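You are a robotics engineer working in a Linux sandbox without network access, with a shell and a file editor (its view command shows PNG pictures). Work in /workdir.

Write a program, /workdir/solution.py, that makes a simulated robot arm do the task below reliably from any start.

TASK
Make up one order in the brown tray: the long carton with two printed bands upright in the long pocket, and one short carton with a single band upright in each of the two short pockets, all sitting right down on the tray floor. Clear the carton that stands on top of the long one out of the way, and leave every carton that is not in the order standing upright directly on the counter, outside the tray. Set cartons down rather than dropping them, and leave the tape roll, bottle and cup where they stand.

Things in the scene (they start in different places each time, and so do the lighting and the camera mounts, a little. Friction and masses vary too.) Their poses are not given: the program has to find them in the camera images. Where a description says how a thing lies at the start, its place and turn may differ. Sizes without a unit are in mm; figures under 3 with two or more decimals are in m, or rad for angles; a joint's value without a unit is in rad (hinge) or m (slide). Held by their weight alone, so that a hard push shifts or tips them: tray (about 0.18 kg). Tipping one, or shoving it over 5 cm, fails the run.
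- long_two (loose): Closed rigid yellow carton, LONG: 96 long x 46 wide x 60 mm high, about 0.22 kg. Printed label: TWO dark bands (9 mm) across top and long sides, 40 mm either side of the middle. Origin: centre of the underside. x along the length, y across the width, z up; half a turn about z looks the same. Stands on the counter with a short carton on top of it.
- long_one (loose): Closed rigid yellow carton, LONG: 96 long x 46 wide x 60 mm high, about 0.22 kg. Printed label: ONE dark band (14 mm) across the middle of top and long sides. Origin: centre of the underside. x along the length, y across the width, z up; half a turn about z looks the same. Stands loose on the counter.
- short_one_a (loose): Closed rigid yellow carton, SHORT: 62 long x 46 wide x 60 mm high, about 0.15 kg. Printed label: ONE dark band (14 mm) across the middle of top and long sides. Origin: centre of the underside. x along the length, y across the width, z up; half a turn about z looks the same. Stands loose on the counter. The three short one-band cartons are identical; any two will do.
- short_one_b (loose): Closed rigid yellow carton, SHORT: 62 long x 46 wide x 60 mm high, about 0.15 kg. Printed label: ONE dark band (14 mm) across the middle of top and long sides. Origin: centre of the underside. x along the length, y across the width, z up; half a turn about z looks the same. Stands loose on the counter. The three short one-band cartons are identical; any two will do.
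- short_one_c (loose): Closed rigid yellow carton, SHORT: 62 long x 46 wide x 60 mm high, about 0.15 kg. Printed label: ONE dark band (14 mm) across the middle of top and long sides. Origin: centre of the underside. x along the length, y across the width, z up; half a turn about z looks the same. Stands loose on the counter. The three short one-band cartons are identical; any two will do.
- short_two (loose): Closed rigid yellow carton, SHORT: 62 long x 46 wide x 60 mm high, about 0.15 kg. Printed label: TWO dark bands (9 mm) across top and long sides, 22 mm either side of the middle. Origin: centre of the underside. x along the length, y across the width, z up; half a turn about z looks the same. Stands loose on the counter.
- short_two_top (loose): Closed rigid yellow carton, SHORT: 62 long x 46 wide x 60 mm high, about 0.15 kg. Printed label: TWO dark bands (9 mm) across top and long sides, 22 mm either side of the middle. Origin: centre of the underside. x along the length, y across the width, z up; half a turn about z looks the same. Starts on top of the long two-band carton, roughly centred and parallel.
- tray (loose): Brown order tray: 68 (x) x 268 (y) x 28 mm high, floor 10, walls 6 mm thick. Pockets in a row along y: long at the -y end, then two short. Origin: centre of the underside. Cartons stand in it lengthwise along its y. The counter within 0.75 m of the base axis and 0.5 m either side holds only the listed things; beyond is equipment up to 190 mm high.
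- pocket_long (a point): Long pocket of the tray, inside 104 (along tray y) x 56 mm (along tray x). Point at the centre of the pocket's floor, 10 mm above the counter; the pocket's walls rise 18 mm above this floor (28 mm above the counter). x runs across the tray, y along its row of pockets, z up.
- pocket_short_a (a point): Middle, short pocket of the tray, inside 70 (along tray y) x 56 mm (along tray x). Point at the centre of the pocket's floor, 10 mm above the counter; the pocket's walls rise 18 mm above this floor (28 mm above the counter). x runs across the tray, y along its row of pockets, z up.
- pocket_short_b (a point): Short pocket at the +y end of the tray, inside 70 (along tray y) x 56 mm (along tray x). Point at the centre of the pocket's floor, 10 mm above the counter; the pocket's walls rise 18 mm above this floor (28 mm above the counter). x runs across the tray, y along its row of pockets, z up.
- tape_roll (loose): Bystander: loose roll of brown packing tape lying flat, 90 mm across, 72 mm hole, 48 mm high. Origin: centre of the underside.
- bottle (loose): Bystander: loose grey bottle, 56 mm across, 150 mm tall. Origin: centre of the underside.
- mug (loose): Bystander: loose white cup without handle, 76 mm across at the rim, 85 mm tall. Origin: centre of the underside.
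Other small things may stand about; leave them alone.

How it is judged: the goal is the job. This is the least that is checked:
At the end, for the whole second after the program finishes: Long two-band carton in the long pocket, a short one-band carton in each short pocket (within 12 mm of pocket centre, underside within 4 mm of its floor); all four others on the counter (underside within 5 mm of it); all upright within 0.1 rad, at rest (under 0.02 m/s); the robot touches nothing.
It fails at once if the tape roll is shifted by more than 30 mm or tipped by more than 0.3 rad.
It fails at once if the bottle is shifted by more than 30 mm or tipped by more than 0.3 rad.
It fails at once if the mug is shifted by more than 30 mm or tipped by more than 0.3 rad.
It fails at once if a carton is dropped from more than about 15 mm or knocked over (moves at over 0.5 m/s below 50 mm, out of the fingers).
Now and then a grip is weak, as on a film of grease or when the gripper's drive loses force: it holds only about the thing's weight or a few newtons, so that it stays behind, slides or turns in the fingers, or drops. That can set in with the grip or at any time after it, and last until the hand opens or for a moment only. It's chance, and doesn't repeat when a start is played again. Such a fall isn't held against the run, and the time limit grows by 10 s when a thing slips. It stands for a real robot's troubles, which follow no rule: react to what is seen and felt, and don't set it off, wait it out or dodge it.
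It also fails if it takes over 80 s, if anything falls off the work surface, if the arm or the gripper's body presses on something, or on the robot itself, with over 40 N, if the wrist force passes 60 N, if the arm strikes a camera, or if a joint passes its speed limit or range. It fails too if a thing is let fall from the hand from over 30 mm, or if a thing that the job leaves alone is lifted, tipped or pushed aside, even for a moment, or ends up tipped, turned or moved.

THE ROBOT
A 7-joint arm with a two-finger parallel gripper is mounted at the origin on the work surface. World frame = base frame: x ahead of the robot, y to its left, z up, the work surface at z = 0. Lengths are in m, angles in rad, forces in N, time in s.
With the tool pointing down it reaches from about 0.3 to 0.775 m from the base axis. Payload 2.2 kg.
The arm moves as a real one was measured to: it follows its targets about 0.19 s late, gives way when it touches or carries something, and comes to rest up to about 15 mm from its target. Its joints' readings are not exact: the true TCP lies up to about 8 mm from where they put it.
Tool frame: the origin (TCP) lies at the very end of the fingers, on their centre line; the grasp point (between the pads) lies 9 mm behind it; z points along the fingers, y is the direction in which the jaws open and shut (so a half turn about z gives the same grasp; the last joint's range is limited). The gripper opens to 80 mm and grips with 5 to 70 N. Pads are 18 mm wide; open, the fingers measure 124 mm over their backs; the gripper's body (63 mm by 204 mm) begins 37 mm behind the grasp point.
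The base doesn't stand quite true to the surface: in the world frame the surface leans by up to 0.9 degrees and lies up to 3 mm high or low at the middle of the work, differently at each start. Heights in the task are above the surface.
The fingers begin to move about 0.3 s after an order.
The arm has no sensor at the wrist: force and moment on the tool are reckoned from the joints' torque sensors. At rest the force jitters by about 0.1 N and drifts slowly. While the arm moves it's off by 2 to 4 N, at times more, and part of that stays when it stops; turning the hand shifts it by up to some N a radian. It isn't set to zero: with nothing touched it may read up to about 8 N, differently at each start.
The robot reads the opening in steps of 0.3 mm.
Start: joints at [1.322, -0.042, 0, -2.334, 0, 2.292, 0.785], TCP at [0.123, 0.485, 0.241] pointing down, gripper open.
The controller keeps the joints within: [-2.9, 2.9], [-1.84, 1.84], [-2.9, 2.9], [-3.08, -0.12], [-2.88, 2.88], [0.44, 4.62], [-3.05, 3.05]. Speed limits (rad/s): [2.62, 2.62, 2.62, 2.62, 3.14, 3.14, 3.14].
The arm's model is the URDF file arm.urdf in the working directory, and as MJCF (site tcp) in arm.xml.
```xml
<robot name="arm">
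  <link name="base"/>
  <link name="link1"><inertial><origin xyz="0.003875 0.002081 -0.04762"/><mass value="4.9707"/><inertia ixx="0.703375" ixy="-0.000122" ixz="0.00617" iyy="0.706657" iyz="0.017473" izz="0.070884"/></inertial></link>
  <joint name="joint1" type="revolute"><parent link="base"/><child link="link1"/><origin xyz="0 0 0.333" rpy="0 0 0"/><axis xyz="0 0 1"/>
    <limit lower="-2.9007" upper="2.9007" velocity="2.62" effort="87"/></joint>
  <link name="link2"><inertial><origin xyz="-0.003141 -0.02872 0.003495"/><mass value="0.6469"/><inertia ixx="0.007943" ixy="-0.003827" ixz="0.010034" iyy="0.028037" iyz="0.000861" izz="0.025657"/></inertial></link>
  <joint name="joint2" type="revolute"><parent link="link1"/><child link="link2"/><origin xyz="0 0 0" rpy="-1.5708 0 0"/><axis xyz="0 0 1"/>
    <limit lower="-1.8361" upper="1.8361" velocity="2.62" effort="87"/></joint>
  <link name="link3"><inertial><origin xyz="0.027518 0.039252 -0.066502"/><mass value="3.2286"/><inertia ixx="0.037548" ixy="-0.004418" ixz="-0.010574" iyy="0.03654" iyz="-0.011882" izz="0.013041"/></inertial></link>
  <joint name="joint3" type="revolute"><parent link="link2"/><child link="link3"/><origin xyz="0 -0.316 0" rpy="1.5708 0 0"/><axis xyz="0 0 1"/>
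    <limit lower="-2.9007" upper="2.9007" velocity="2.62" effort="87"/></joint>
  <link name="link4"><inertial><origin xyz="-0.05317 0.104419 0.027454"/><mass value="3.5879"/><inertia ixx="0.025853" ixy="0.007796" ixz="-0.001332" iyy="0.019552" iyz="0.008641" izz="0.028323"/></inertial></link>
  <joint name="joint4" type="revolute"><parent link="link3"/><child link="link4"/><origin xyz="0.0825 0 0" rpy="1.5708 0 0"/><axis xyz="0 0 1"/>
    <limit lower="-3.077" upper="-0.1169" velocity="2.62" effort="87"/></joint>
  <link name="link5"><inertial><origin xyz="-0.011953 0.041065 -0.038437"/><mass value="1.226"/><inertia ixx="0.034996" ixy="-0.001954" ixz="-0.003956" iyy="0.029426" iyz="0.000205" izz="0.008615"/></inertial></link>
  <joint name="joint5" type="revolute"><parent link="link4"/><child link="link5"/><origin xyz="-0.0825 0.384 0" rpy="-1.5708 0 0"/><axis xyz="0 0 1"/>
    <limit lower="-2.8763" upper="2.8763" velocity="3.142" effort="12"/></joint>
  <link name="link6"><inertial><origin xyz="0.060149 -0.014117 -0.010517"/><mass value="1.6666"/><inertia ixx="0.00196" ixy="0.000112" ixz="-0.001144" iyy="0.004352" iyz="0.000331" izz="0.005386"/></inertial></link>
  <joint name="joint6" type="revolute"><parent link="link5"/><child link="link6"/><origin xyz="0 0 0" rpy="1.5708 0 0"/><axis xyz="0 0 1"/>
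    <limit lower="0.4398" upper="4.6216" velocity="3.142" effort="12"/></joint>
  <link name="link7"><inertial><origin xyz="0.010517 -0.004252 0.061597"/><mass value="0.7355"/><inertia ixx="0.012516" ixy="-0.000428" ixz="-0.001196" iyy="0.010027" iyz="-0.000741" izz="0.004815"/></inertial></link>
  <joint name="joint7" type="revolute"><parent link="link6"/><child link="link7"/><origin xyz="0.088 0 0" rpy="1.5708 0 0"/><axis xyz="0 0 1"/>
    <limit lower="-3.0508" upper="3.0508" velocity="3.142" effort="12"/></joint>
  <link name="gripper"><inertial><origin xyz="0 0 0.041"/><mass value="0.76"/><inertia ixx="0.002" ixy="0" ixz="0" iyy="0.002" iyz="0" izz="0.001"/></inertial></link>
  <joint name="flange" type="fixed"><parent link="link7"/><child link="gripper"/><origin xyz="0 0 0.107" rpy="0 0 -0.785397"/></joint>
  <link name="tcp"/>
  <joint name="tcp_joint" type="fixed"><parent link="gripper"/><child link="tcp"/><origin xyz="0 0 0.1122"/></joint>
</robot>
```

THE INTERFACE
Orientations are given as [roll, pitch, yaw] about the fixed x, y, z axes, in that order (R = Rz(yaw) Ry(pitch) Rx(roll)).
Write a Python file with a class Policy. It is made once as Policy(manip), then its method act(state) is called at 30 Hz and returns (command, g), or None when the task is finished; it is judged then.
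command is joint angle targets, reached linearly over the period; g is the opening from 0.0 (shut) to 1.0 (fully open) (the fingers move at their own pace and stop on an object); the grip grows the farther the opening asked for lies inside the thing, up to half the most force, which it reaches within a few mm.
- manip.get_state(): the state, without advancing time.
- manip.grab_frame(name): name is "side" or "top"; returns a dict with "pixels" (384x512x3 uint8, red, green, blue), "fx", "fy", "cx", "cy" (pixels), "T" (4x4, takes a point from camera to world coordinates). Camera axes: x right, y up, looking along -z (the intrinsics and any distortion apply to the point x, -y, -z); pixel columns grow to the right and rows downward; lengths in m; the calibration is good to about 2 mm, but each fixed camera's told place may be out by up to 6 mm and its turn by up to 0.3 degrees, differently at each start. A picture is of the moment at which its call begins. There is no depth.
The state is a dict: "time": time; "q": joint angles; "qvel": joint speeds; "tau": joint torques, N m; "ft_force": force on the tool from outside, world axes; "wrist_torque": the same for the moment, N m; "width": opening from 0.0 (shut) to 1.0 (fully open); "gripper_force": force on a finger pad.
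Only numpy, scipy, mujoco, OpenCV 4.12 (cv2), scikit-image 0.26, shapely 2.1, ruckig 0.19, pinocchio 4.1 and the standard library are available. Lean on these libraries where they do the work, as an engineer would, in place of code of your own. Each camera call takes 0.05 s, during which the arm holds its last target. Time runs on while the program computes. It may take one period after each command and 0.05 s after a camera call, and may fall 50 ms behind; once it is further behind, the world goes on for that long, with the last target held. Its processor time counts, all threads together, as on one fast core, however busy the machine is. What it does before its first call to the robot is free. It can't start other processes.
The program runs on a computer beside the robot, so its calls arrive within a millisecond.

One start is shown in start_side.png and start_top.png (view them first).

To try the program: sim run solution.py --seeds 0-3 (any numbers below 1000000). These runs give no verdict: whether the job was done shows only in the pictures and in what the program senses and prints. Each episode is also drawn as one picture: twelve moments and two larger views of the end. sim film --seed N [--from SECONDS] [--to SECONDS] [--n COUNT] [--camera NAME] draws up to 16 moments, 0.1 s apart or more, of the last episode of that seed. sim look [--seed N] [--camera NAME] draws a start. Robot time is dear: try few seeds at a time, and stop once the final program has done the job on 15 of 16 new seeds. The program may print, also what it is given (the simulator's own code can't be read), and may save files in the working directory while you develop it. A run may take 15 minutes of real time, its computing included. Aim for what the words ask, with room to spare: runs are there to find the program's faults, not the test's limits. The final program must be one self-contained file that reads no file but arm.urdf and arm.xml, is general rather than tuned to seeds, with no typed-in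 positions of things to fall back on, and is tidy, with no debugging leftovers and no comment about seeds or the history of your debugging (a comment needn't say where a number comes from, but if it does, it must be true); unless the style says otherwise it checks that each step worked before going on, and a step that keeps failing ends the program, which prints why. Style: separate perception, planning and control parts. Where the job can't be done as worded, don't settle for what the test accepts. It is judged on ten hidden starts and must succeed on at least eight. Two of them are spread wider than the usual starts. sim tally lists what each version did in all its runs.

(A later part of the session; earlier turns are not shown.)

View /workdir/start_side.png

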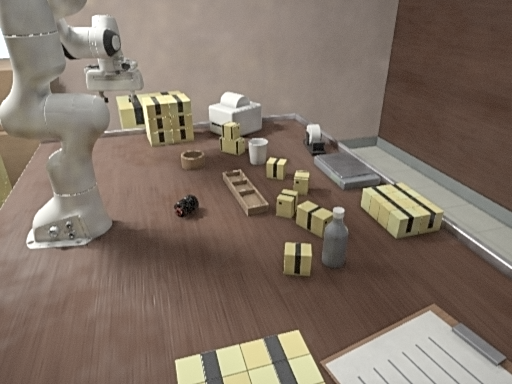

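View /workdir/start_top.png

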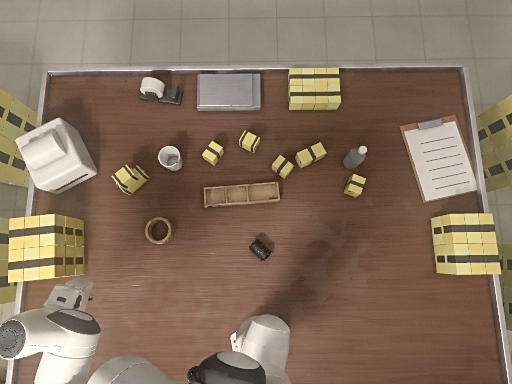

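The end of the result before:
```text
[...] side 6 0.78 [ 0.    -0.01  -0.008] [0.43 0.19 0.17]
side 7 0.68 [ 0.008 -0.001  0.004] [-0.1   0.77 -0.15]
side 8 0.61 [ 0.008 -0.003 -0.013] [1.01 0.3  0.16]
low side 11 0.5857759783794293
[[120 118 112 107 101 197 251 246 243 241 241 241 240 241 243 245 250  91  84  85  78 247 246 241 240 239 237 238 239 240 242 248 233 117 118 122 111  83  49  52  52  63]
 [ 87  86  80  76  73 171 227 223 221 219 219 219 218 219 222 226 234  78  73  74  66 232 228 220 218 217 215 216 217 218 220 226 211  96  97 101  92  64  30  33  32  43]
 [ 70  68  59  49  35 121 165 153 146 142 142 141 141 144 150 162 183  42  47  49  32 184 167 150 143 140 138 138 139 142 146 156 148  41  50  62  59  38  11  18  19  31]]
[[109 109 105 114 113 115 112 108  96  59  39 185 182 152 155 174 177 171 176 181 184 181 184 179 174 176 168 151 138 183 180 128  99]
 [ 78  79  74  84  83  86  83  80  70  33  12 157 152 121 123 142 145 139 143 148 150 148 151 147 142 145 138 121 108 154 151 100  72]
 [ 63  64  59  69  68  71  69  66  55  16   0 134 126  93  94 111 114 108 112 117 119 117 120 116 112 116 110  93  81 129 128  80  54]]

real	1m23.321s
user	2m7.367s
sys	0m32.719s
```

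```bash
cd /workdir; cat > dev/feat.py <<'E'
import cv2,numpy as np,pickle
L=pickle.load(open('data/looks.pkl','rb')); rows=[]
for s in (0,6,7,9,13,22):
    im=L[s]['top']['pixels'][100:290,80:420]; f=im.astype('f4'); R,G,B=f.transpose(2,0,1)
    y=(G-B-.6*(R-G))/60; s_=(R-B)/(R+10); h=(G-B)/(R-B+8)
    g=lambda a:np.dstack([np.clip(a*255,0,255).astype('u1')]*3)
    rows.append(np.hstack([im[...,::-1],g(y),g(s_*2),g((R-G)/(R+10)*3)]))
cv2.imwrite('/tmp/a.png',cv2.resize(np.vstack(rows),None,fx=1.45,fy=1.45,interpolation=cv2.INTER_NEAREST))
E
python dev/feat.py
```

View /tmp/a.png

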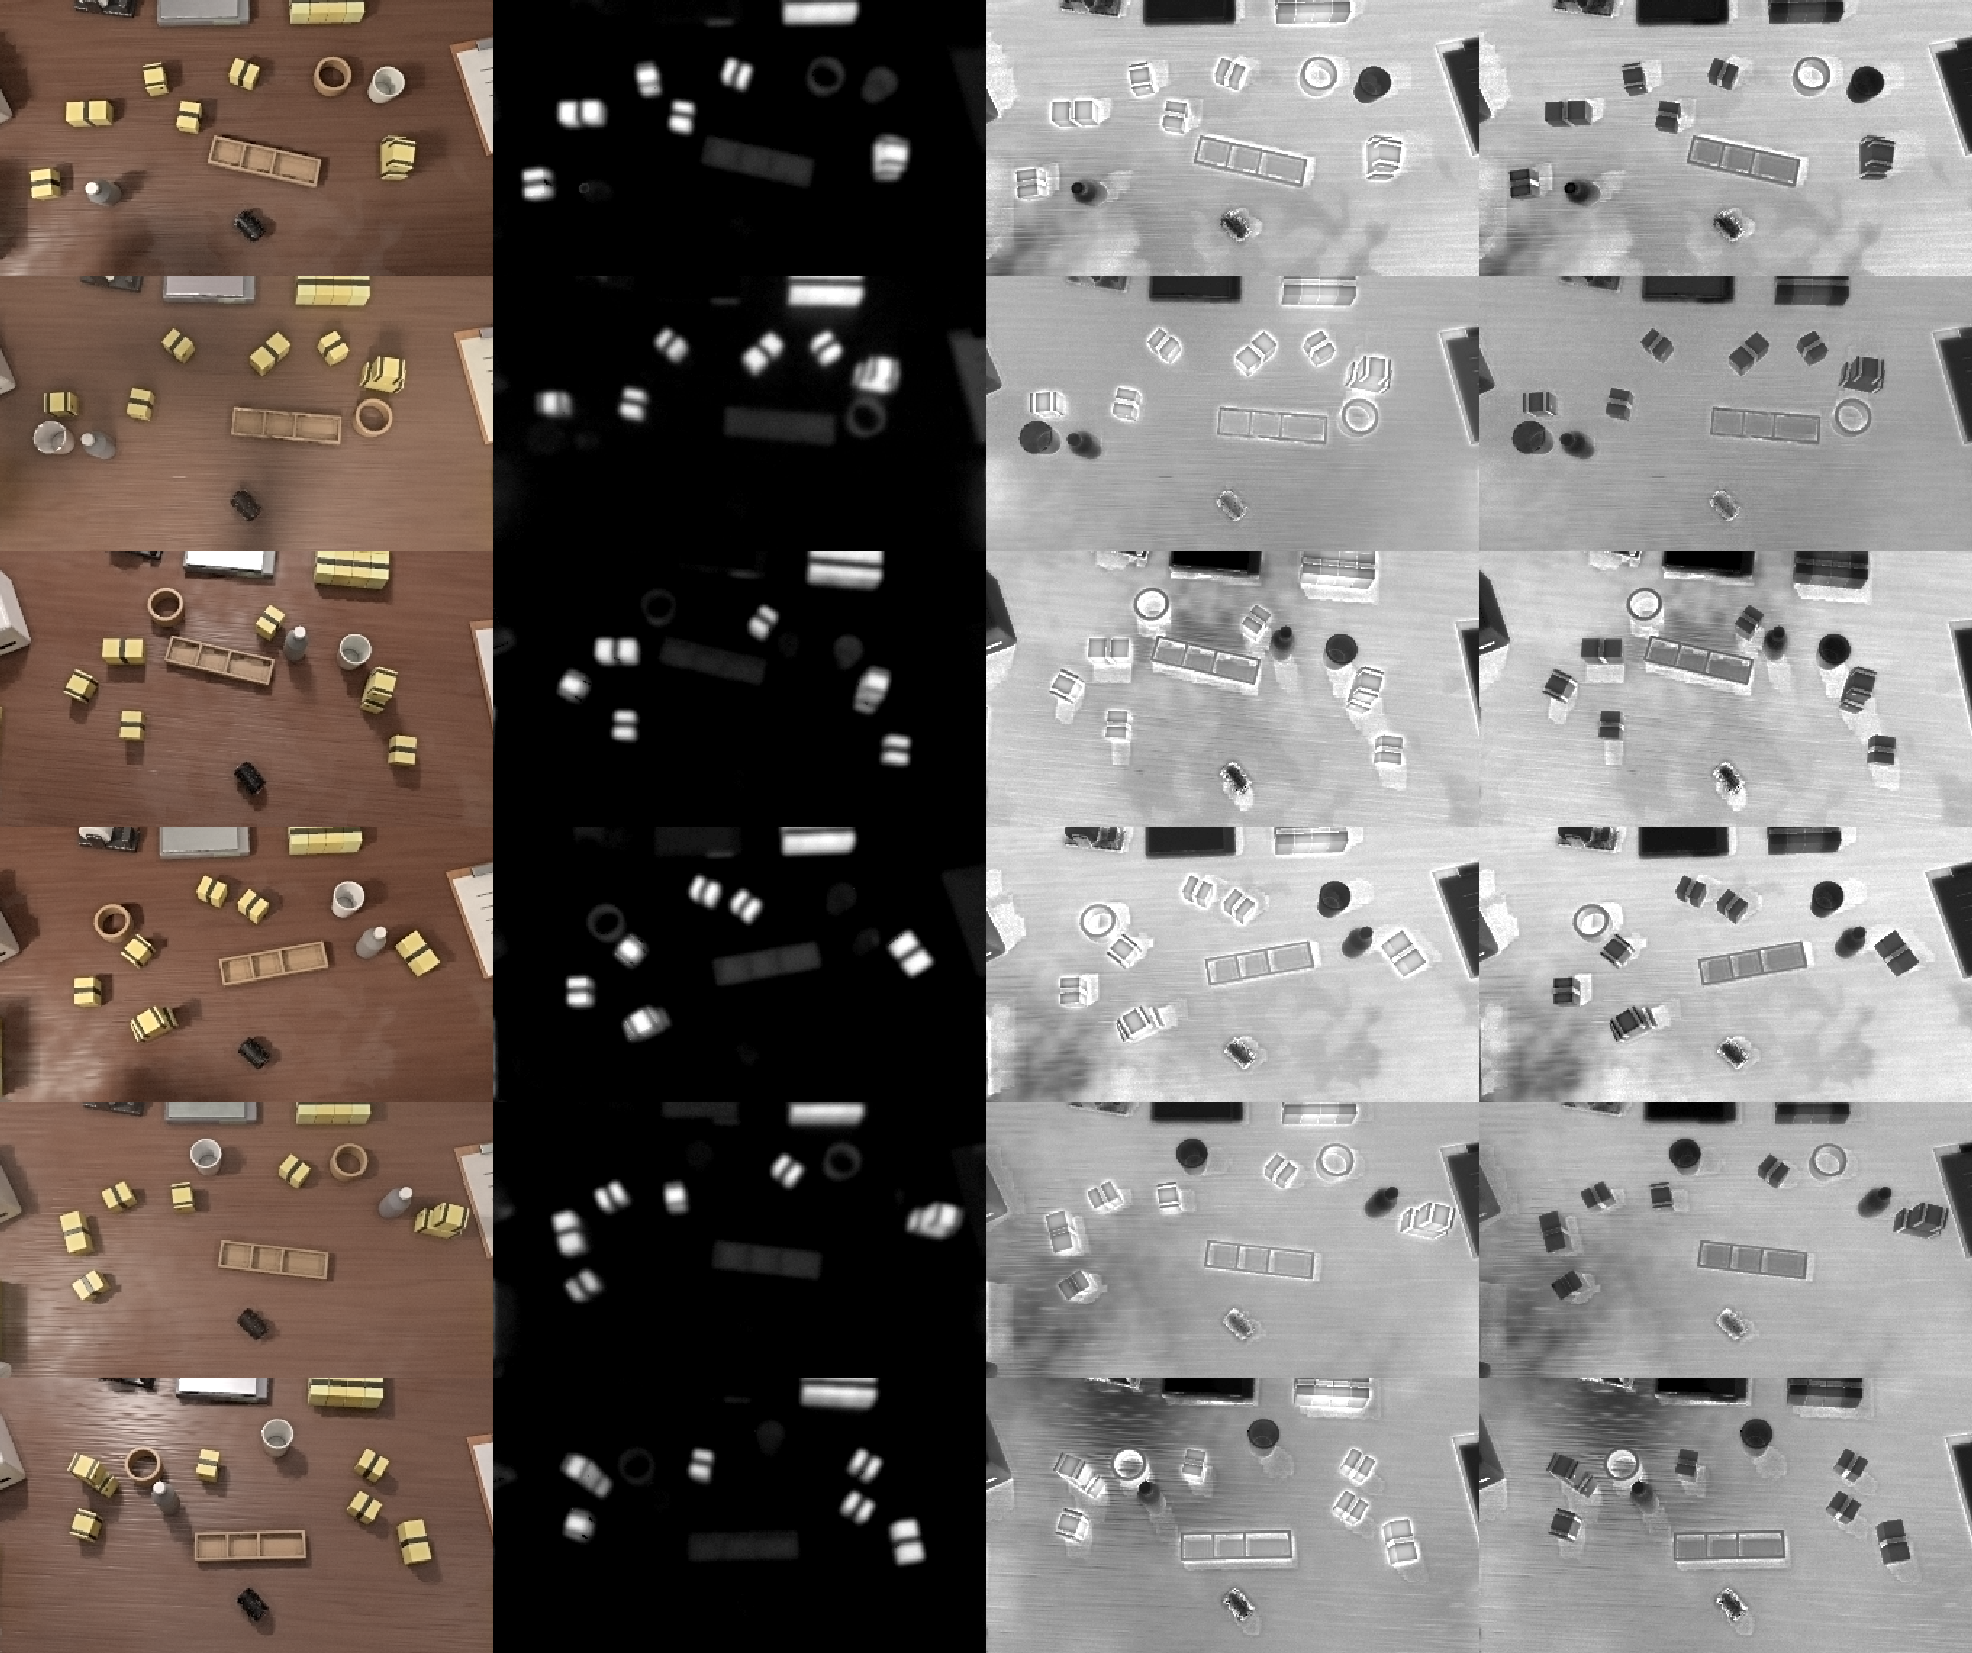

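```bash
cd /workdir; cat > dev/p1.py <<'E'
"""Make up an order of three cartons in a tray with a 7-joint arm and two fixed cameras.

Parts, in order: models, calibration, perception, planning, control, and the task that joins them.
All poses are in the counter's frame (the counter is z = 0); the calibration ties the arm and the
cameras to that frame and is refined by every sighting and every touch during the run.
"""
import itertools
from collections import Counter, deque, namedtuple
from dataclasses import dataclass, field, replace

import cv2
import mujoco
import numpy as np
from scipy.linalg import block_diag
from scipy.spatial.transform import Rotation

cv2.setNumThreads(1)

DT = 1 / 30
EX, EY, EZ = np.eye(3)


class Failure(Exception):
    """The job cannot go on."""


class Setback(Exception):
    """A step went wrong; the scene has to be looked at afresh."""


# ======================================================================================
# Models
# ======================================================================================

def rot(vector):
    return cv2.Rodrigues(np.asarray(vector, float))[0]


def heading(vector):
    return np.arctan2(vector[1], vector[0])


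def wrap(angle):
    return (angle + np.pi) % (2 * np.pi) - np.pi


Pose = namedtuple("Pose", "p R")
Box = namedtuple("Box", "p R half")
CORNERS = np.array(list(itertools.product((-1., 1.), repeat=3)))


def corners(box):
    return box.p + (CORNERS * box.half) @ box.R.T


class Shape:
    """A box about its centre as flat patches of one colour each; a patch may lie within another."""

    def __init__(self, size):
        self.half = np.array(size) / 2
        self.quads, self.normals, self.parents = [], [], []
        self.faces = {(axis, sign): self.add(axis, sign, sign * self.half[axis], -self.half, self.half)
                      for axis in range(3) for sign in (-1, 1)}

    def add(self, axis, sign, level, low, high, parent=-1):
        a, b = [k for k in range(3) if k != axis]
        quad = np.full((4, 3), level)
        quad[:, a] = low[a], high[a], high[a], low[a]
        quad[:, b] = low[b], low[b], high[b], high[b]
        self.quads.append(quad)
        self.normals.append(sign * np.eye(3)[axis])
        self.parents.append(parent)
        return len(self.quads) - 1


def carton_shape(length, bands, band_width):
    shape = Shape((length, 0.046, 0.060))
    for x in bands:
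        low = np.r_[x - band_width / 2, -shape.half[1:]]
        high = np.r_[x + band_width / 2, shape.half[1:]]
        for axis, sign in ((2, 1), (1, 1), (1, -1)):
            shape.add(axis, sign, sign * shape.half[axis], low, high, shape.faces[axis, sign])
    return shape


Pocket = namedtuple("Pocket", "y length kind")
POCKETS = (Pocket(0.093, 0.070, "short_one"), Pocket(0.017, 0.070, "short_one"),
           Pocket(-0.076, 0.104, "long_two"))
POCKET_WIDTH, TRAY_FLOOR, TRAY_HEIGHT, TRAY_WALL = 0.056, 0.010, 0.028, 0.006


def tray_shape():
    shape = Shape((0.068, 0.268, TRAY_HEIGHT))
    for pocket in POCKETS:
        low = np.array([-POCKET_WIDTH / 2, pocket.y - pocket.length / 2, TRAY_FLOOR - TRAY_HEIGHT / 2])
        high = np.array([POCKET_WIDTH / 2, pocket.y + pocket.length / 2, TRAY_HEIGHT / 2])
        opening = shape.add(2, 1, high[2], low, high, shape.faces[2, 1])
        for axis in (0, 1):
            shape.add(axis, 1, low[axis], low, high, opening)
            shape.add(axis, -1, high[axis], low, high, opening)
    return shape


SHAPES = {"long_two": carton_shape(0.096, (-0.040, 0.040), 0.009),
          "long_one": carton_shape(0.096, (0.0,), 0.014),
          "short_two": carton_shape(0.062, (-0.022, 0.022), 0.009),
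          "short_one": carton_shape(0.062, (0.0,), 0.014),
          "tray": tray_shape()}
INVENTORY = {"long_two": 1, "long_one": 1, "short_two": 2, "short_one": 3}
CARTON_HEIGHT = 0.060

# The ways a carton can rest on a flat surface.
RESTS = {"upright": np.eye(3), "side": rot(EX * np.pi / 2), "end": rot(EY * np.pi / 2),
         "inverted": rot(EX * np.pi)}

# Outlines of the round bystanders as (height, radius).
ROUND_THINGS = {"mug": ((0.0, 0.030), (0.085, 0.038)),
                "bottle": ((0.0, 0.028), (0.100, 0.028), (0.125, 0.014), (0.150, 0.014)),
                "tape": ((0.0, 0.045), (0.048, 0.045))}
TAPE_HOLE_RADIUS = 0.036
ZONE_RADIUS, ZONE_HALF_WIDTH, EQUIPMENT_HEIGHT = 0.75, 0.5, 0.19
ODDMENT_HEIGHT = 0.08

MAX_OPENING, PAD_SETBACK, PALM_SETBACK, FINGER_THICKNESS = 0.080, 0.009, 0.046, 0.022


def in_zone(p, margin=0.0):
    x, y = p[..., 0], p[..., 1]
    return (np.hypot(x, y) < ZONE_RADIUS + margin) & (np.abs(y) < ZONE_HALF_WIDTH + margin) & (x > 0.1)


@dataclass(eq=False)
class Thing:
    """A carton or the tray. p is its centre; key names its position in the calibration."""
    kind: str
    p: np.ndarray
    R: np.ndarray
    key: int = None

    @property
    def shape(self):
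        return SHAPES[self.kind]

    @property
    def box(self):
        return Box(self.p, self.R, self.shape.half)

    @property
    def underside(self):
        return self.p[2] - np.abs(self.R[2]) @ self.shape.half

    @property
    def upright(self):
        return self.R[2, 2] > np.cos(0.08)


def resting(kind, xy, yaw, level=0.0, rest="upright"):
    R = rot(EZ * yaw) @ RESTS[rest]
    return Thing(kind, np.r_[xy[:2], level + np.abs(R[2]) @ SHAPES[kind].half], R)


@dataclass(eq=False)
class Post:
    """An upright cylinder that stands for a thing to be left alone."""
    xy: np.ndarray
    radius: float
    height: float

    @property
    def box(self):
        return Box(np.r_[self.xy, self.height / 2], np.eye(3),
                   np.array([self.radius, self.radius, self.height / 2]))


@dataclass
class Scene:
    tray: Thing = None
    cartons: list = field(default_factory=list)
    posts: list = field(default_factory=list)
    equipment: np.ndarray = None

    def without(self, carton):
        return replace(self, cartons=[c for c in self.cartons if c is not carton])

    def in_pocket(self, pocket):
        """The carton that belongs in a pocket, in its place there."""
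        centre = self.tray.p + self.tray.R[:, 1] * pocket.y
        return resting(pocket.kind, centre, heading(self.tray.R[:, 1]), TRAY_FLOOR)

    def pocket_of(self, carton):
        for pocket in POCKETS:
            goal = self.in_pocket(pocket)
            if (carton.kind == pocket.kind and carton.upright and abs(carton.p[2] - goal.p[2]) < 0.004
                    and np.linalg.norm(carton.p - goal.p) < 0.009):
                return pocket
        return None

    def tray_walls(self):
        tray, half = self.tray, self.tray.shape.half
        t = TRAY_WALL / 2
        ys = [p.y + p.length / 2 + t for p in POCKETS] + [t - half[1]]
        walls = [(EY * y, [half[0], t, half[2]]) for y in ys]
        walls += [(EX * s * (half[0] - t), [t, half[1], half[2]]) for s in (-1, 1)]
        return [Box(tray.p + tray.R @ p, tray.R, np.array(h)) for p, h in walls]


def hand_boxes(pose, opening):
    """Two fingers, the gripper's body and the wrist, for a tool pose."""
    finger = [0.011, FINGER_THICKNESS / 2, PALM_SETBACK / 2]
    y = (opening + FINGER_THICKNESS) / 2
    parts = [([0, y, -PALM_SETBACK / 2], finger), ([0, -y, -PALM_SETBACK / 2], finger),
             ([0, 0, -PALM_SETBACK - 0.04], [0.0315, 0.102, 0.04]), ([0, 0, -0.21], [0.07, 0.07, 0.085])]
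    return [Box(pose.p + pose.R @ p, pose.R, np.array(half)) for p, half in parts]


class Kinematics:
    LOW = np.array([-2.9, -1.84, -2.9, -3.08, -2.88, 0.44, -3.05])
    HIGH = np.array([2.9, 1.84, 2.9, -0.12, 2.88, 4.62, 3.05])
    SPEED = np.array([2.62, 2.62, 2.62, 2.62, 3.14, 3.14, 3.14])

    def __init__(self):
        self.model = mujoco.MjModel.from_xml_path("arm.xml")
        self.data = mujoco.MjData(self.model)

    def forward(self, q):
        self.data.qpos[:] = q
        mujoco.mj_kinematics(self.model, self.data)
        return Pose(self.data.site_xpos[0].copy(), self.data.site_xmat[0].reshape(3, 3).copy())

    def jacobian(self, q):
        pose = self.forward(q)
        mujoco.mj_comPos(self.model, self.data)
        J = np.zeros((6, 7))
        mujoco.mj_jacSite(self.model, self.data, J[:3], J[3:], 0)
        return pose, J

    def inertial_torque(self, q, acceleration):
        self.jacobian(q)
        mujoco.mj_crb(self.model, self.data)
        torque = np.zeros(7)
        mujoco.mj_mulM(self.model, self.data, torque, acceleration)
        return torque

    def inverse(self, goal, q):
        """Joint angles near q for a pose, with the elbow kept up; None if there are none."""
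        mobility = np.array([1, 1, 0.01, 1, 1, 1, 1])
        for _ in range(40):
            pose, J = self.jacobian(q)
            turn = Rotation.from_matrix(goal.R @ pose.R.T).as_rotvec()
            error = np.r_[goal.p - pose.p, turn]
            if np.abs(error).max() < 3e-5:
                return q if np.all((q > self.LOW + 0.06) & (q < self.HIGH - 0.06)) else None
            step = mobility * (J.T @ np.linalg.solve((J * mobility) @ J.T + 1e-5 * np.eye(6), error))
            q = q + step * min(1.0, 0.4 / np.abs(step).max())
        return None

    def arm_boxes(self, q):
        """Generous boxes around the upper arm, the forearm and the wrist link."""
        self.forward(q)
        joints = self.data.xpos[[2, 4, 6, 7]].copy()
        boxes = []
        for a, b, radius in zip(joints, joints[1:], (0.10, 0.11, 0.08)):
            R = Rotation.align_vectors(b - a, EZ)[0].as_matrix()
            boxes.append(Box((a + b) / 2, R, np.array([radius, radius, np.linalg.norm(b - a) / 2 + 0.06])))
        return boxes


class Camera:
    """A pinhole camera; the columns of R are its right, down and forward axes."""

    def __init__(self, K, p, R):
        self.K, self.p, self.R = K, p, R

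    def project(self, points):
        h = (points - self.p) @ (self.R @ self.K.T)
        return h[..., :2] / h[..., 2:]

    def rays(self, pixels):
        return np.c_[pixels, np.ones(len(pixels))] @ (self.R @ np.linalg.inv(self.K)).T

    def on_plane(self, pixels, z):
        rays = self.rays(np.atleast_2d(pixels))
        return self.p + rays * (z - self.p[2]) / rays[:, 2:]

    def depths(self, rays, boxes, grow=0.0):
        """For each ray, how far along it the first of the boxes is met (inf if none is)."""
        nearest = np.full(len(rays), np.inf)
        for box in boxes:
            origin, inverse = (self.p - box.p) @ box.R, 1 / (box.R.T @ rays.T + 1e-12)
            half = box.half + grow
            a, b = (-half - origin)[:, None] * inverse, (half - origin)[:, None] * inverse
            enter, leave = np.minimum(a, b).max(0), np.maximum(a, b).min(0)
            nearest = np.where((enter < leave) & (enter > 0), np.minimum(nearest, enter), nearest)
        return nearest

    def share_seen(self, box, blockers):
        points = np.r_[corners(box), [box.p]]
        return np.mean(self.depths(points - self.p, blockers) > 1)


# ======================================================================================
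# Calibration
# ======================================================================================

class Calibration:
    """A Kalman filter over the base's lean, the joints' zero errors, the cameras' pose errors,
    the places of things on the counter and the place of the carton in the hand."""

    WORK_MIDDLE = np.array([0.5, 0.0, 0.0])
    GATE = 25.0

    def __init__(self, kinematics):
        self.kinematics = kinematics
        self.mean, self.covariance, self.slots, self.told = np.zeros(0), np.zeros((0, 0)), [], {}
        self.base = self.add(np.zeros(3), [0.008, 0.008, 0.002])
        self.joints = self.add(np.zeros(7), [0.004] * 7)
        self.mounts = {name: self.add(np.zeros(6), [0.003] * 6) for name in ("top", "side")}

    def add(self, mean, sigma):
        self.slots.append(np.arange(len(mean)) + len(self.mean))
        self.mean = np.r_[self.mean, mean]
        self.covariance = block_diag(self.covariance, np.diag(np.square(sigma)))
        return len(self.slots) - 1

    def value(self, key):
        return self.mean[self.slots[key]]

    def update(self, keys, residual, noise):
        """Fuse the measurement residual() = 0, which depends on the given keys. False if it is implausible."""
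        index = np.concatenate([self.slots[k] for k in keys])
        r = residual()
        H = np.zeros((len(r), len(self.mean)))
        for i in index:
            self.mean[i] += 1e-5
            H[:, i] = (residual() - r) / 1e-5
            self.mean[i] -= 1e-5
        inverse = np.linalg.inv(H @ self.covariance @ H.T + noise)
        DEBUG('   upd', r, 'chi', r @ inverse @ r, 'sd', np.sqrt(np.diag(noise)))
        if r @ inverse @ r > self.GATE:
            return False
        gain = self.covariance @ H.T @ inverse
        self.mean = self.mean - gain @ r
        self.covariance = self.covariance - gain @ H @ self.covariance
        return True

    def base_pose(self):
        roll, pitch, lift = self.value(self.base)
        R = rot([roll, pitch, 0])
        return Pose(self.WORK_MIDDLE - R @ self.WORK_MIDDLE + EZ * lift, R)

    def camera(self, name):
        frame, base, error = self.told[name], self.base_pose(), self.value(self.mounts[name])
        K = np.array([[frame["fx"], 0, frame["cx"]], [0, frame["fy"], frame["cy"]], [0, 0, 1]])
        T = np.asarray(frame["T"])
        return Camera(K, base.p + base.R @ (T[:3, 3] + error[:3]),
                      base.R @ rot(error[3:]) @ T[:3, :3] * [1, -1, -1])

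    def tool(self, q):
        base, pose = self.base_pose(), self.kinematics.forward(q + self.value(self.joints))
        return Pose(base.p + base.R @ pose.p, base.R @ pose.R)

    def joints_for(self, pose, q):
        base, zero = self.base_pose(), self.value(self.joints)
        found = self.kinematics.inverse(Pose((pose.p - base.p) @ base.R, base.R.T @ pose.R), q + zero)
        return None if found is None else found - zero

    def held_centre(self, key, q):
        tool = self.tool(q)
        return tool.p + tool.R @ self.value(key)

    def see_resting(self, name, key, pixel, noise):
        return self.update([self.base, self.mounts[name], key],
                           lambda: self.camera(name).project(self.value(key)) - pixel, noise)

    def see_held(self, name, key, q, pixel, noise):
        return self.update([self.base, self.joints, self.mounts[name], key],
                           lambda: self.camera(name).project(self.held_centre(key, q)) - pixel, noise)

    def tie(self, held_key, q, resting_key, axes, sigma):
        """The held carton was where the resting one is, to within sigma along each of the axes."""
        return self.update([self.base, self.joints, held_key, resting_key],
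                           lambda: axes @ (self.held_centre(held_key, q) - self.value(resting_key)),
                           np.diag(np.square(sigma)))


# ======================================================================================
# Perception
# ======================================================================================

BLUR = 1.0  # of the picture's colour channels, in pixels; the brightness is blurred to match


class View:
    """One picture, split into the channels that the detectors use."""

    def __init__(self, name, frame, calibration):
        self.name, self.calibration = name, calibration
        calibration.told[name] = frame
        r, g, b = cv2.split(frame["pixels"].astype(np.float32))
        self.light = cv2.GaussianBlur(0.3 * r + 0.59 * g + 0.11 * b, (0, 0), BLUR)
        self.red = r - g
        self.yellow = g - b - 0.6 * self.red
        self.colour = np.dstack([self.light, self.yellow, self.red])

    @property
    def camera(self):
        return self.calibration.camera(self.name)

    def window(self, points, margin):
        """The slices of the picture around some points, and the pixel coordinates in them."""
        uv = self.camera.project(points)
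        limit = np.array(self.light.shape[::-1])
        low = np.clip(np.floor(uv.min(0)) - margin, 0, limit - 2).astype(int)
        high = np.clip(np.ceil(uv.max(0)) + margin + 1, low + 2, limit).astype(int)
        area = np.s_[low[1]:high[1], low[0]:high[0]]
        return area, np.mgrid[area][::-1].reshape(2, -1).T.astype(np.float32)

    def silhouette(self, boxes, grow=0.0):
        mask, camera = np.zeros(self.light.shape, np.uint8), self.camera
        for box in boxes:
            uv = camera.project(corners(box._replace(half=box.half + grow)))
            cv2.fillConvexPoly(mask, cv2.convexHull(np.round(uv * 8).astype(np.int32)), 1, shift=3)
        return mask > 0


def sample(image, uv):
    flat = uv.reshape(-1, uv.shape[-2], 2).astype(np.float32)
    return cv2.remap(image, flat, None, cv2.INTER_LINEAR, borderMode=cv2.BORDER_REPLICATE).reshape(uv.shape[:-1])


def facing(thing, camera):
    """Indices of the patches that face the camera."""
    eye = (camera.p - thing.p) @ thing.R
    return np.flatnonzero(((eye - np.array(thing.shape.quads)[:, 0]) * thing.shape.normals).sum(1) > 0)


def coverage(thing, camera, pixels, patches):
    """How much of each pixel each of the patches takes up in a blurred picture."""
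    shape = thing.shape
    uv = camera.project(thing.p + np.array(shape.quads)[patches] @ thing.R.T)
    edges = uv[:, [1, 2, 3, 0]] - uv
    normals = edges[..., ::-1] * [-1, 1] / (np.linalg.norm(edges, axis=2, keepdims=True) + 1e-9)
    normals *= np.sign((normals[:, :1] * edges[:, 1:2]).sum(2, keepdims=True)) * 0.85 / BLUR
    distance = normals.reshape(-1, 2).astype(np.float32) @ pixels.T
    distance -= (normals * uv).sum(2).reshape(-1, 1).astype(np.float32)
    step = np.tanh(distance).reshape(len(patches), 4, -1)
    whole = np.maximum(step[:, 0] + step[:, 2], 0) * np.maximum(step[:, 1] + step[:, 3], 0) / 4
    own, row = whole.copy(), {patch: i for i, patch in enumerate(patches)}
    for i, patch in enumerate(patches):
        parent = row.get(shape.parents[patch])
        if parent is not None:
            own[i] = np.minimum(own[i], whole[parent])
            own[parent] -= own[i]
    return own


def yellow_template(things, camera, pixels):
    """The cartons' unprinted area and their whole outline; later ones hide earlier ones."""
    plain, outline = np.zeros(len(pixels), np.float32), np.zeros(len(pixels), np.float32)
    for thing in things:
        patches = facing(thing, camera)
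        cover = coverage(thing, camera, pixels, patches)
        shade = [(0.7 + 0.3 * (thing.R[2] @ thing.shape.normals[k])) * (thing.shape.parents[k] < 0) for k in patches]
        total = cover.sum(0)
        plain = plain * (1 - total) + np.float32(shade) @ cover
        outline = np.maximum(outline, total)
    return plain, outline


def unhidden(thing, camera, pixels, blockers, walls):
    """Pixels at which the thing or its plain backdrop shows. Blockers also spoil the backdrop; walls do not."""
    rays, bleed = camera.rays(pixels), 0.004
    spoilt = camera.depths(rays, blockers, bleed) < camera.depths(rays, [thing.box], -bleed) - 2 * bleed
    around = camera.depths(rays, [thing.box], 2 * bleed)
    own = camera.depths(rays, [thing.box])
    hidden = camera.depths(rays, walls, bleed / 2) < np.where(np.isfinite(own), own, around + 2 * bleed)
    return ~spoilt & ~(hidden & np.isfinite(around))


Fit = namedtuple("Fit", "thing covariance misfit seen")


def moved(thing, twist):
    return replace(thing, p=thing.p + twist[:3], R=rot(twist[3:]) @ thing.R)


def compare(view, thing, twists, blockers, walls):
    """Weighted differences between a picture and the thing drawn in its best colours, and their slopes."""
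    camera = view.camera
    area, pixels = view.window(corners(thing.box), 6)
    image, patches = view.colour[area], facing(thing, camera)
    cover = coverage(thing, camera, pixels, patches)
    total, free = cover.sum(0), unhidden(thing, camera, pixels, blockers, walls)
    backdrop_known = (free & (total < 0.03)).reshape(image.shape[:2]).astype(np.float32)
    support = cv2.GaussianBlur(backdrop_known, (0, 0), 1.6)
    backdrop = cv2.GaussianBlur(image * backdrop_known[..., None], (0, 0), 1.6) / (support[..., None] + 1e-6)
    used = free & (total >= 0.03) & ((support.ravel() > 0.004) | (total > 0.97))
    seen = used.sum() / max((total >= 0.03).sum(), 1)
    if used.sum() < 40:
        return None
    pixels, cover, backdrop = pixels[used], cover[:, used].T.astype(float), backdrop.reshape(-1, 3)[used]
    target = image.reshape(-1, 3)[used] - (1 - total[used, None]) * backdrop
    weight = np.ones((len(pixels), 1))
    for _ in range(2):
        solver = np.linalg.solve((cover * weight).T @ cover + 0.01 * np.eye(len(patches)), (cover * weight).T)
        colours = solver @ target
        residual = target - cover @ colours
        size = np.linalg.norm(residual, axis=1, keepdims=True)
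        weight = 1 / (1 + (size / (3 * np.median(size) + 2)) ** 2)
    slopes = []
    for twist in twists:
        change = (coverage(moved(thing, twist * 0.2), camera, pixels, patches).T - cover) / 0.2
        slope = change @ colours - change.sum(1, keepdims=True) * backdrop
        slopes.append(((slope - cover @ (solver @ slope)) * np.sqrt(weight)).ravel())
    misfit = np.sqrt(np.mean(size ** 2) / image.reshape(-1, 3)[used].var(0).sum())
    return (residual * np.sqrt(weight)).ravel(), np.array(slopes).T, misfit, seen


def fit(views, thing, twists, blockers=(), walls=()):
    """Move a thing along the twists (each about a millimetre's worth) until it matches the pictures."""
    correlated_pixels = 10
    for _ in range(14):
        parts = [compare(view, thing, twists, blockers, walls) for view in views]
        parts = [part for part in parts if part is not None]
        if not parts:
            return None
        residual, J = (np.concatenate([part[k] for part in parts]) for k in (0, 1))
        variance = np.mean(residual ** 2) * correlated_pixels
        covariance = np.linalg.inv(J.T @ J / variance + np.eye(len(twists)) / 100)
        step = np.clip(1.3 * covariance @ J.T @ residual / variance, -3, 3)
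        thing = moved(thing, step @ twists)
        if np.abs(step).max() < 0.08:
            break
    return Fit(thing, covariance, max(part[2] for part in parts), min(part[3] for part in parts))


def shift_twist(direction):
    return np.r_[0.001 * direction, 0, 0, 0]


def turn_twist(axis):
    return np.r_[0, 0, 0, 0.02 * axis]


ON_COUNTER = np.array([shift_twist(EX), shift_twist(EY), turn_twist(EZ)])
IN_SPACE = np.array([shift_twist(e) for e in np.eye(3)] + [turn_twist(e) for e in np.eye(3)])


def best_shift(view, cartons, reach, ignored=None):
    """The whole-pixel shift that best lays the cartons on the yellow in the picture, and its score."""
    points = np.concatenate([corners(c.box) for c in cartons])
    area, pixels = view.window(points, 3)
    size = view.yellow[area].shape
    plain, outline = (a.reshape(size) for a in yellow_template(cartons, view.camera, pixels))
    mask = cv2.dilate((outline > 0.3).astype(np.uint8), np.ones((5, 5), np.uint8))
    if ignored is not None:
        mask[ignored(pixels).reshape(size)] = 0
    middle = (pixels[0] + pixels[-1]) / 2
    patch = cv2.getRectSubPix(view.yellow, (size[1] + 2 * reach, size[0] + 2 * reach), tuple(middle.tolist()))
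    scores = cv2.matchTemplate(patch, plain, cv2.TM_CCOEFF_NORMED, mask=mask.astype(np.float32))
    _, score, _, at = cv2.minMaxLoc(np.nan_to_num(scores, posinf=0, neginf=0))
    return np.array(at) - reach, score


Sighting = namedtuple("Sighting", "pixel noise thing turn_sigma misfit")


def sight(view, thing, axis, blockers, walls, reach=0):
    """Where a thing's centre shows in one picture, and how it is turned about an axis. None if not seen."""
    camera = view.camera
    pixel_size = (thing.p - camera.p) @ camera.R[:, 2] / camera.K[0, 0]
    if reach:
        shift, _ = best_shift(view, [thing], reach, lambda uv: ~unhidden(thing, camera, uv, blockers, walls))
        thing = replace(thing, p=thing.p + camera.R[:, :2] @ shift * pixel_size)
    twists = np.array([shift_twist(camera.R[:, 0]), shift_twist(camera.R[:, 1]), turn_twist(axis)])
    found = fit([view], thing, twists, blockers, walls)
    if found is not None: DEBUG('  sight', view.name, thing.kind, 'seen %.2f misfit %.2f' % (found.seen, found.misfit))
    if found is None or found.seen < 0.3 or found.misfit > (0.6 if thing.kind == "tray" else 0.4):
        return None
    noise = found.covariance[:2, :2] * (0.001 / pixel_size) ** 2 + 0.17 ** 2 * np.eye(2)
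    return Sighting(camera.project(found.thing.p), noise, found.thing,
                    0.02 * np.sqrt(found.covariance[2, 2]), found.misfit)


def carton_guesses(xy, left, rests, tray):
    """Groups of cartons that could stand at xy, given what is still to be found."""
    over_tray = tray is not None and np.all(np.abs((xy - tray.p[:2]) @ tray.R[:2, :2]) < tray.shape.half[:2] + 0.01)
    for yaw in np.arange(0, 2 * np.pi, np.pi / 15):
        for rest in rests:
            if yaw > np.pi - 1e-6 and rest in ("upright", "inverted"):
                continue
            for kind in +left:
                yield [resting(kind, xy, yaw, TRAY_FLOOR * over_tray, rest)]
            if rest == "upright" and left["long_two"] and left["short_two"]:
                yield [resting("long_two", xy, yaw), resting("short_two", xy, yaw, CARTON_HEIGHT)]


def find_cartons(top, known, rests, tray=None):
    """Explain the yellow in the top picture, best match first, by the cartons that are not yet known."""
    camera, found = top.camera, []
    left = Counter(INVENTORY) - Counter(c.kind for c in known)
    _, everywhere = top.window(np.array([[0.1, -0.6, 0], [0.1, 0.6, 0], [0.9, -0.6, 0], [0.9, 0.6, 0]]), 0)
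    inside = everywhere[in_zone(camera.on_plane(everywhere, 0.04), 0.02)].astype(int)
    yellow = np.zeros(top.yellow.shape, bool)
    yellow[inside[:, 1], inside[:, 0]] = True
    yellow &= top.yellow > 0.45 * np.percentile(top.yellow[yellow], 99)
    tried = {}
    while +left:
        taken = top.silhouette([c.box for c in known + found], 0.004)
        blobs = cv2.morphologyEx((yellow & ~taken).astype(np.uint8), cv2.MORPH_CLOSE, np.ones((5, 5), np.uint8))
        _, _, stats, centres = cv2.connectedComponentsWithStats(blobs)
        matches = []
        for stat, centre in zip(stats[1:], centres[1:]):
            if stat[cv2.CC_STAT_AREA] < 50:
                continue
            if tuple(stat) not in tried:
                tried[tuple(stat)] = match_blob(top, centre, stat, taken, left, rests, tray)
            matches += [m for m in tried[tuple(stat)] if not Counter(c.kind for c in m[1]) - left]
        if not matches:
            break
        score, group = max(matches, key=lambda m: m[0])
        DEBUG('  found', [c.kind for c in group], group[0].p, score)
        found += group
        left -= Counter(c.kind for c in group)
    return found


def match_blob(top, centre, stat, taken, left, rests, tray):
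    """The best-matching group of cartons of each sort for one yellow blob, with scores."""
    camera, best = top.camera, {}
    xy = camera.on_plane(centre, 0.04)[0, :2]
    reach = max(4, int(max(stat[2:4])) // 2 - 5)

    def ignored(uv):
        return taken[uv[:, 1].astype(int), uv[:, 0].astype(int)]

    for group in carton_guesses(xy, left, rests, tray):
        shift, score = best_shift(top, group, reach, ignored)
        sort = (tuple(c.kind for c in group), tuple(np.round(group[0].R[2])))
        if sort not in best or score > best[sort][0]:
            a, b = camera.on_plane([centre, centre + shift], 0.04)
            best[sort] = score, [replace(c, p=c.p + b - a) for c in group]
    return list(best.values())


def find_tray(top, cartons):
    """The tray is the oblong that is a little yellower than the counter; its dividers tell its ends apart."""
    cell, camera = 0.004, top.camera
    grid = np.stack(np.meshgrid(np.arange(0.1, 0.85, cell), np.arange(-0.55, 0.55, cell), [0.02], indexing="ij"), -1)
    grid = grid[:, :, 0]
    boxes = [c.box for c in cartons]
    counter = np.median(sample(top.yellow, camera.project(grid)))
    tint = np.clip(top.yellow - counter, 0, 20) * ~top.silhouette(boxes, 0.008)
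    plan = sample(tint.astype(np.float32), camera.project(grid)) * in_zone(grid).astype(np.float32)
    offsets = np.stack(np.mgrid[-39:40, -39:40], -1) * cell
    best = (-np.inf,)
    for yaw in np.arange(0, np.pi, np.pi / 60):
        outside = (np.abs(offsets @ rot(EZ * yaw)[:2, :2]) - SHAPES["tray"].half[:2]).max(-1)
        template = np.clip(-outside / cell, -1, 1) * (outside < 0.016)
        _, score, _, at = cv2.minMaxLoc(cv2.filter2D(plan, -1, template, borderType=cv2.BORDER_CONSTANT))
        if score > best[0]:
            best = score, grid[at[1], at[0]], yaw
    fits = [fit([top], resting("tray", best[1], best[2] + flip), ON_COUNTER, boxes) for flip in (0, np.pi)]
    DEBUG('  tray', [(round(f.misfit, 2)) for f in fits])
    if None in fits:
        raise Failure("the tray cannot be seen")
    return min(fits, key=lambda f: f.misfit).thing


def outline_points(xy, profile, camera, grow):
    """Points along the outline of a round thing at each xy, as the camera sees it, moved outwards by grow."""
    heights, radii = np.array(profile).T
    z = np.linspace(0.01, heights[-1] - 0.005, 7)
    r = np.interp(z, heights, radii) + grow
    arc = np.linspace(-1.2, 1.2, 5)
    ends = [np.c_[sign * (radii[k] + 1.5 * grow) * np.cos(arc), (radii[k] + grow) * np.sin(arc), 0 * arc + heights[k]]
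            for k, sign in ((0, -1), (-1, 1))]
    local = np.concatenate([np.c_[0 * z, r, z], np.c_[0 * z, -r, z]] + ends)
    away = xy - camera.p[:2]
    away = (away / np.linalg.norm(away, axis=1, keepdims=True))[:, None]
    flat = xy[:, None] + away * local[:, :1] + away[..., ::-1] * [-1, 1] * local[:, 1:2]
    return np.dstack([flat, np.broadcast_to(local[:, 2], flat.shape[:2])])


def grid_search(score, posts):
    """The best-scoring place in the work zone, clear of the posts found so far."""
    xy = np.mgrid[0.15:0.78:0.008, -0.52:0.52:0.008].reshape(2, -1).T
    xy = xy[in_zone(xy, 0.02)]
    for post in posts:
        xy = xy[np.linalg.norm(xy - post.xy, axis=1) > post.radius + 0.02]
    xy = xy[np.argmax(score(xy))] + np.mgrid[-4:5, -4:5].reshape(2, -1).T * 0.002
    DEBUG('  post', score(xy).max())
    return xy[np.argmax(score(xy))]


def find_bystanders(views, scene):
    """The mug and the bottle are grey shapes on the red-brown counter; the tape roll is a pale ring."""
    top, posts, maps = views[0], [], []
    boxes = [c.box for c in scene.cartons]
    for view in views:
        counter = view.camera.project(np.mgrid[0.2:0.7:0.03, -0.4:0.4:0.03, 0:1].reshape(3, -1).T[None])
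        red, light = np.median(sample(view.red, counter)), np.median(sample(view.light, counter))
        grey = np.clip(1 - view.red / red, 0, 0.8) * (view.yellow < 25) * (view.light > 0.5 * light)
        maps.append((view.camera, grey.astype(np.float32)))

    def grey_score(xy, profile):
        total = 0
        for camera, grey in maps:
            inner, outer = (sample(grey, camera.project(outline_points(xy, profile, camera, g))) for g in (-0.005, 0.006))
            total = total + (inner - 0.8 * outer).mean(1)
        return total

    pale = np.where(top.silhouette(boxes + [scene.tray.box], 0.004), np.nan, top.yellow + 0.3 * top.light)

    def ring_score(xy):
        height, radius = ROUND_THINGS["tape"][-1]
        angles = np.arange(20) * np.pi / 10
        rim, hole, around = (
            sample(pale, top.camera.project(np.c_[xy, np.full(len(xy), height)][:, None]
                                            + r * np.c_[np.cos(angles), np.sin(angles), 0 * angles]))
            for r in ((radius + TAPE_HOLE_RADIUS) / 2, TAPE_HOLE_RADIUS - 0.009, radius + 0.009))
        return np.clip(np.nan_to_num(rim - np.maximum(hole, around)), -15, 15).mean(1)

    for name, profile in ROUND_THINGS.items():
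        xy = grid_search(ring_score if name == "tape" else lambda at: grey_score(at, profile), posts)
        posts.append(Post(xy, max(r for _, r in profile), profile[-1][0]))
    return posts


def find_clutter(top, scene, arm):
    """Whatever else is not counter: oddments in the work zone as posts, equipment beyond it as points."""
    cell = 0.004
    grid = np.stack(np.meshgrid(np.arange(0.1, 0.95, cell), np.arange(-0.7, 0.7, cell), [0.0], indexing="ij"), -1)
    grid = grid[:, :, 0]
    uv, zone = top.camera.project(grid), in_zone(grid)
    light, yellow, red = (sample(channel, uv) for channel in (top.light, top.yellow, top.red))
    typical_red = np.median(red[zone])
    odd = ((light < 0.4 * np.median(light[zone])) | (np.abs(yellow - np.median(yellow[zone])) > 14)
           | (red < 0.35 * typical_red) | (red > 1.9 * typical_red))
    known = top.silhouette([t.box for t in scene.cartons + scene.posts + [scene.tray]] + arm, 0.008)
    odd &= sample(known.astype(np.float32), uv) == 0
    odd = cv2.morphologyEx(odd.astype(np.uint8), cv2.MORPH_OPEN, np.ones((3, 3), np.uint8)) > 0
    count, labels = cv2.connectedComponents(cv2.dilate((odd & zone).astype(np.uint8), np.ones((3, 3), np.uint8)))
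    posts = []
    for label in range(1, count):
        centre, radius = cv2.minEnclosingCircle(grid[labels == label][:, :2].astype(np.float32) * 1000)
        if 0.012 < radius / 1000 < 0.08:
            posts.append(Post(np.array(centre) / 1000, radius / 1000, ODDMENT_HEIGHT))
    return posts, grid[::2, ::2][(odd & ~zone)[::2, ::2]][:, :2]
E
cat > dev/p2.py <<'E'


@dataclass
class Hold:
    """A carton in the hand: its turn in the tool frame and the calibration's key to its place there."""
    kind: str
    R: np.ndarray
    key: int
    width: float


class Perception:
    """Keeps the scene and the calibration up to date from the cameras."""

    def __init__(self, manip, calibration):
        self.manip, self.calibration, self.scene = manip, calibration, Scene()

    def views(self, names=("top", "side")):
        return [View(name, self.manip.grab_frame(name), self.calibration) for name in names]

    def robot_boxes(self, q=None):
        state = self.manip.get_state()
        q = state["q"] if q is None else q
        return (hand_boxes(self.calibration.tool(q), state["width"] * MAX_OPENING)
                + self.calibration.kinematics.arm_boxes(q))

    def surroundings(self, thing):
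        """What may hide a thing, as blockers and walls."""
        scene = self.scene
        blockers = [t.box for t in scene.cartons + scene.posts if t is not thing] + self.robot_boxes()
        return blockers, ([] if thing is scene.tray else scene.tray_walls())

    def sync(self):
        for thing in self.scene.cartons + [self.scene.tray]:
            if thing.key is not None:
                thing.p = np.r_[self.calibration.value(thing.key)[:2], thing.p[2]]

    def enrol(self, thing, height_sigma=0.0003):
        thing.key = self.calibration.add(thing.p, [0.02, 0.02, height_sigma])

    def locate(self, view, thing, reach=0):
        """Fuse one picture of a resting thing. True if it fits, False if it does not, None if the thing is hidden."""
        blockers, walls = self.surroundings(thing)
        if view.camera.share_seen(thing.box, [b for b in blockers if view.name == "side" or b.p[2] > 0.1]) < 0.3:
            return None
        seen = sight(view, thing, EZ, blockers, walls, reach)
        if seen is None or not self.calibration.see_resting(view.name, thing.key, seen.pixel, seen.noise):
            return False
        if view.name == "top":
            thing.R = seen.thing.R
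        self.sync()
        return True

    def first_survey(self):
        views = top, side = self.views()
        scene = self.scene
        scene.cartons = find_cartons(top, [], ["upright"])
        if len(scene.cartons) < sum(INVENTORY.values()):
            raise Failure(f"only {len(scene.cartons)} cartons can be seen")
        scene.tray = find_tray(top, scene.cartons)
        things = [scene.tray] + sorted(scene.cartons, key=lambda c: -c.p[2])
        for thing in things:
            self.enrol(thing)
            found = fit([top], thing, ON_COUNTER, *self.surroundings(thing))
            if found is not None:
                thing.p, thing.R = found.thing.p, found.thing.R
        for thing in things:
            if not self.locate(top, thing):
                DEBUG('!!! top', thing.kind)
        far_first = sorted(scene.cartons, key=lambda c: -np.linalg.norm(c.p - side.camera.p))
        shift, _ = best_shift(side, far_first, 12)
        self.calibration.see_resting("side", scene.tray.key, side.camera.project(scene.tray.p) + shift, 4 * np.eye(2))
        self.sync()
        scene.posts = find_bystanders(views, scene)
        for thing in things:
            self.locate(side, thing)
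        scene.posts = find_bystanders(views, scene)
        oddments, scene.equipment = find_clutter(top, scene, self.robot_boxes())
        scene.posts += oddments
E
cat > dev/tp.py <<'E'
import sys,pickle,time,numpy as np,cv2
np.set_printoptions(precision=3,suppress=True,linewidth=200)
V='-v' in sys.argv
def DEBUG(*a):
    if V or '!!!' in str(a[0]): print(*a)
exec(open('dev/p1.py').read()+open('dev/p2.py').read())
L=pickle.load(open('data/looks.pkl','rb'))
class M:
    def __init__(s,f): s.f=f
    def grab_frame(s,n): return s.f[n]
    def get_state(s): return dict(q=np.array([1.322,-.042,0,-2.334,0,2.292,.785]),width=1.)
def draw(P,f,name,crop,k=3):
    im=cv2.resize(f[name]['pixels'][...,::-1],None,fx=k,fy=k,interpolation=cv2.INTER_CUBIC); cam=P.calibration.camera(name); sc=P.scene
    pp=lambda X:np.round(((cam.project(X)+.5)*k-.5)*16).astype('i4')
    col=dict(short_one=(0,255,0),short_two=(0,0,255),long_one=(255,0,255),long_two=(255,255,0),tray=(255,0,0))
    for t in sc.cartons+[sc.tray]:
        for i in facing(t,cam):
            if t.shape.parents[i]<0 or t.kind=='tray' and t.shape.normals[i][2]: cv2.polylines(im,[pp(t.p+t.shape.quads[i]@t.R.T)],True,col[t.kind],1,cv2.LINE_AA,4)
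    a=np.linspace(0,6.28,30)
    for p in sc.posts:
        for z in (0,p.height): cv2.polylines(im,[pp(np.c_[p.xy[0]+p.radius*np.cos(a),p.xy[1]+p.radius*np.sin(a),0*a+z])],True,(0,255,255),1,cv2.LINE_AA,4)
    for u in pp(np.c_[sc.equipment,0*sc.equipment[:,0]])//16: cv2.circle(im,tuple(map(int,u)),1,(255,0,0))
    return im[crop[0]*k:crop[1]*k,crop[2]*k:crop[3]*k]
def survey(s):
    c=Calibration(Kinematics())
    if s>8: c.covariance[-6:,-6:]*=25
    P=Perception(M(L[s]),c); P.first_survey(); return P
if __name__=='__main__':
    a,b=map(int,sys.argv[1].split('-')); ims=[]
    for s in range(a,b+1):
        t=time.process_time()
        try: P=survey(s)
        except Failure as e: print(s,e); continue
        print(s,'cpu %.2f'%(time.process_time()-t),len(P.scene.posts),P.calibration.mean[:3]*1e3,P.calibration.mean[10:22]*1e3)
        if '-t' in sys.argv: im=draw(P,L[s],'top',(110,290,70,440),2); im=cv2.resize(im,None,fx=.88,fy=.88,interpolation=cv2.INTER_AREA); cv2.putText(im,str(s),(5,20),0,.7,(255,255,255),2); ims.append(im)
        else: ims.append(np.hstack([draw(P,L[s],'top',(110,290,70,440)),draw(P,L[s],'side',(120,300,130,400))]))
    if '-t' in sys.argv:
        while len(ims)%3: ims.append(ims[0]*0)
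        ims=[np.hstack(ims[i:i+3]) for i in range(0,len(ims),3)]
    cv2.imwrite('/tmp/a.png',np.vstack(ims))
E
OMP_NUM_THREADS=1 python dev/tp.py 0-2 -v
```

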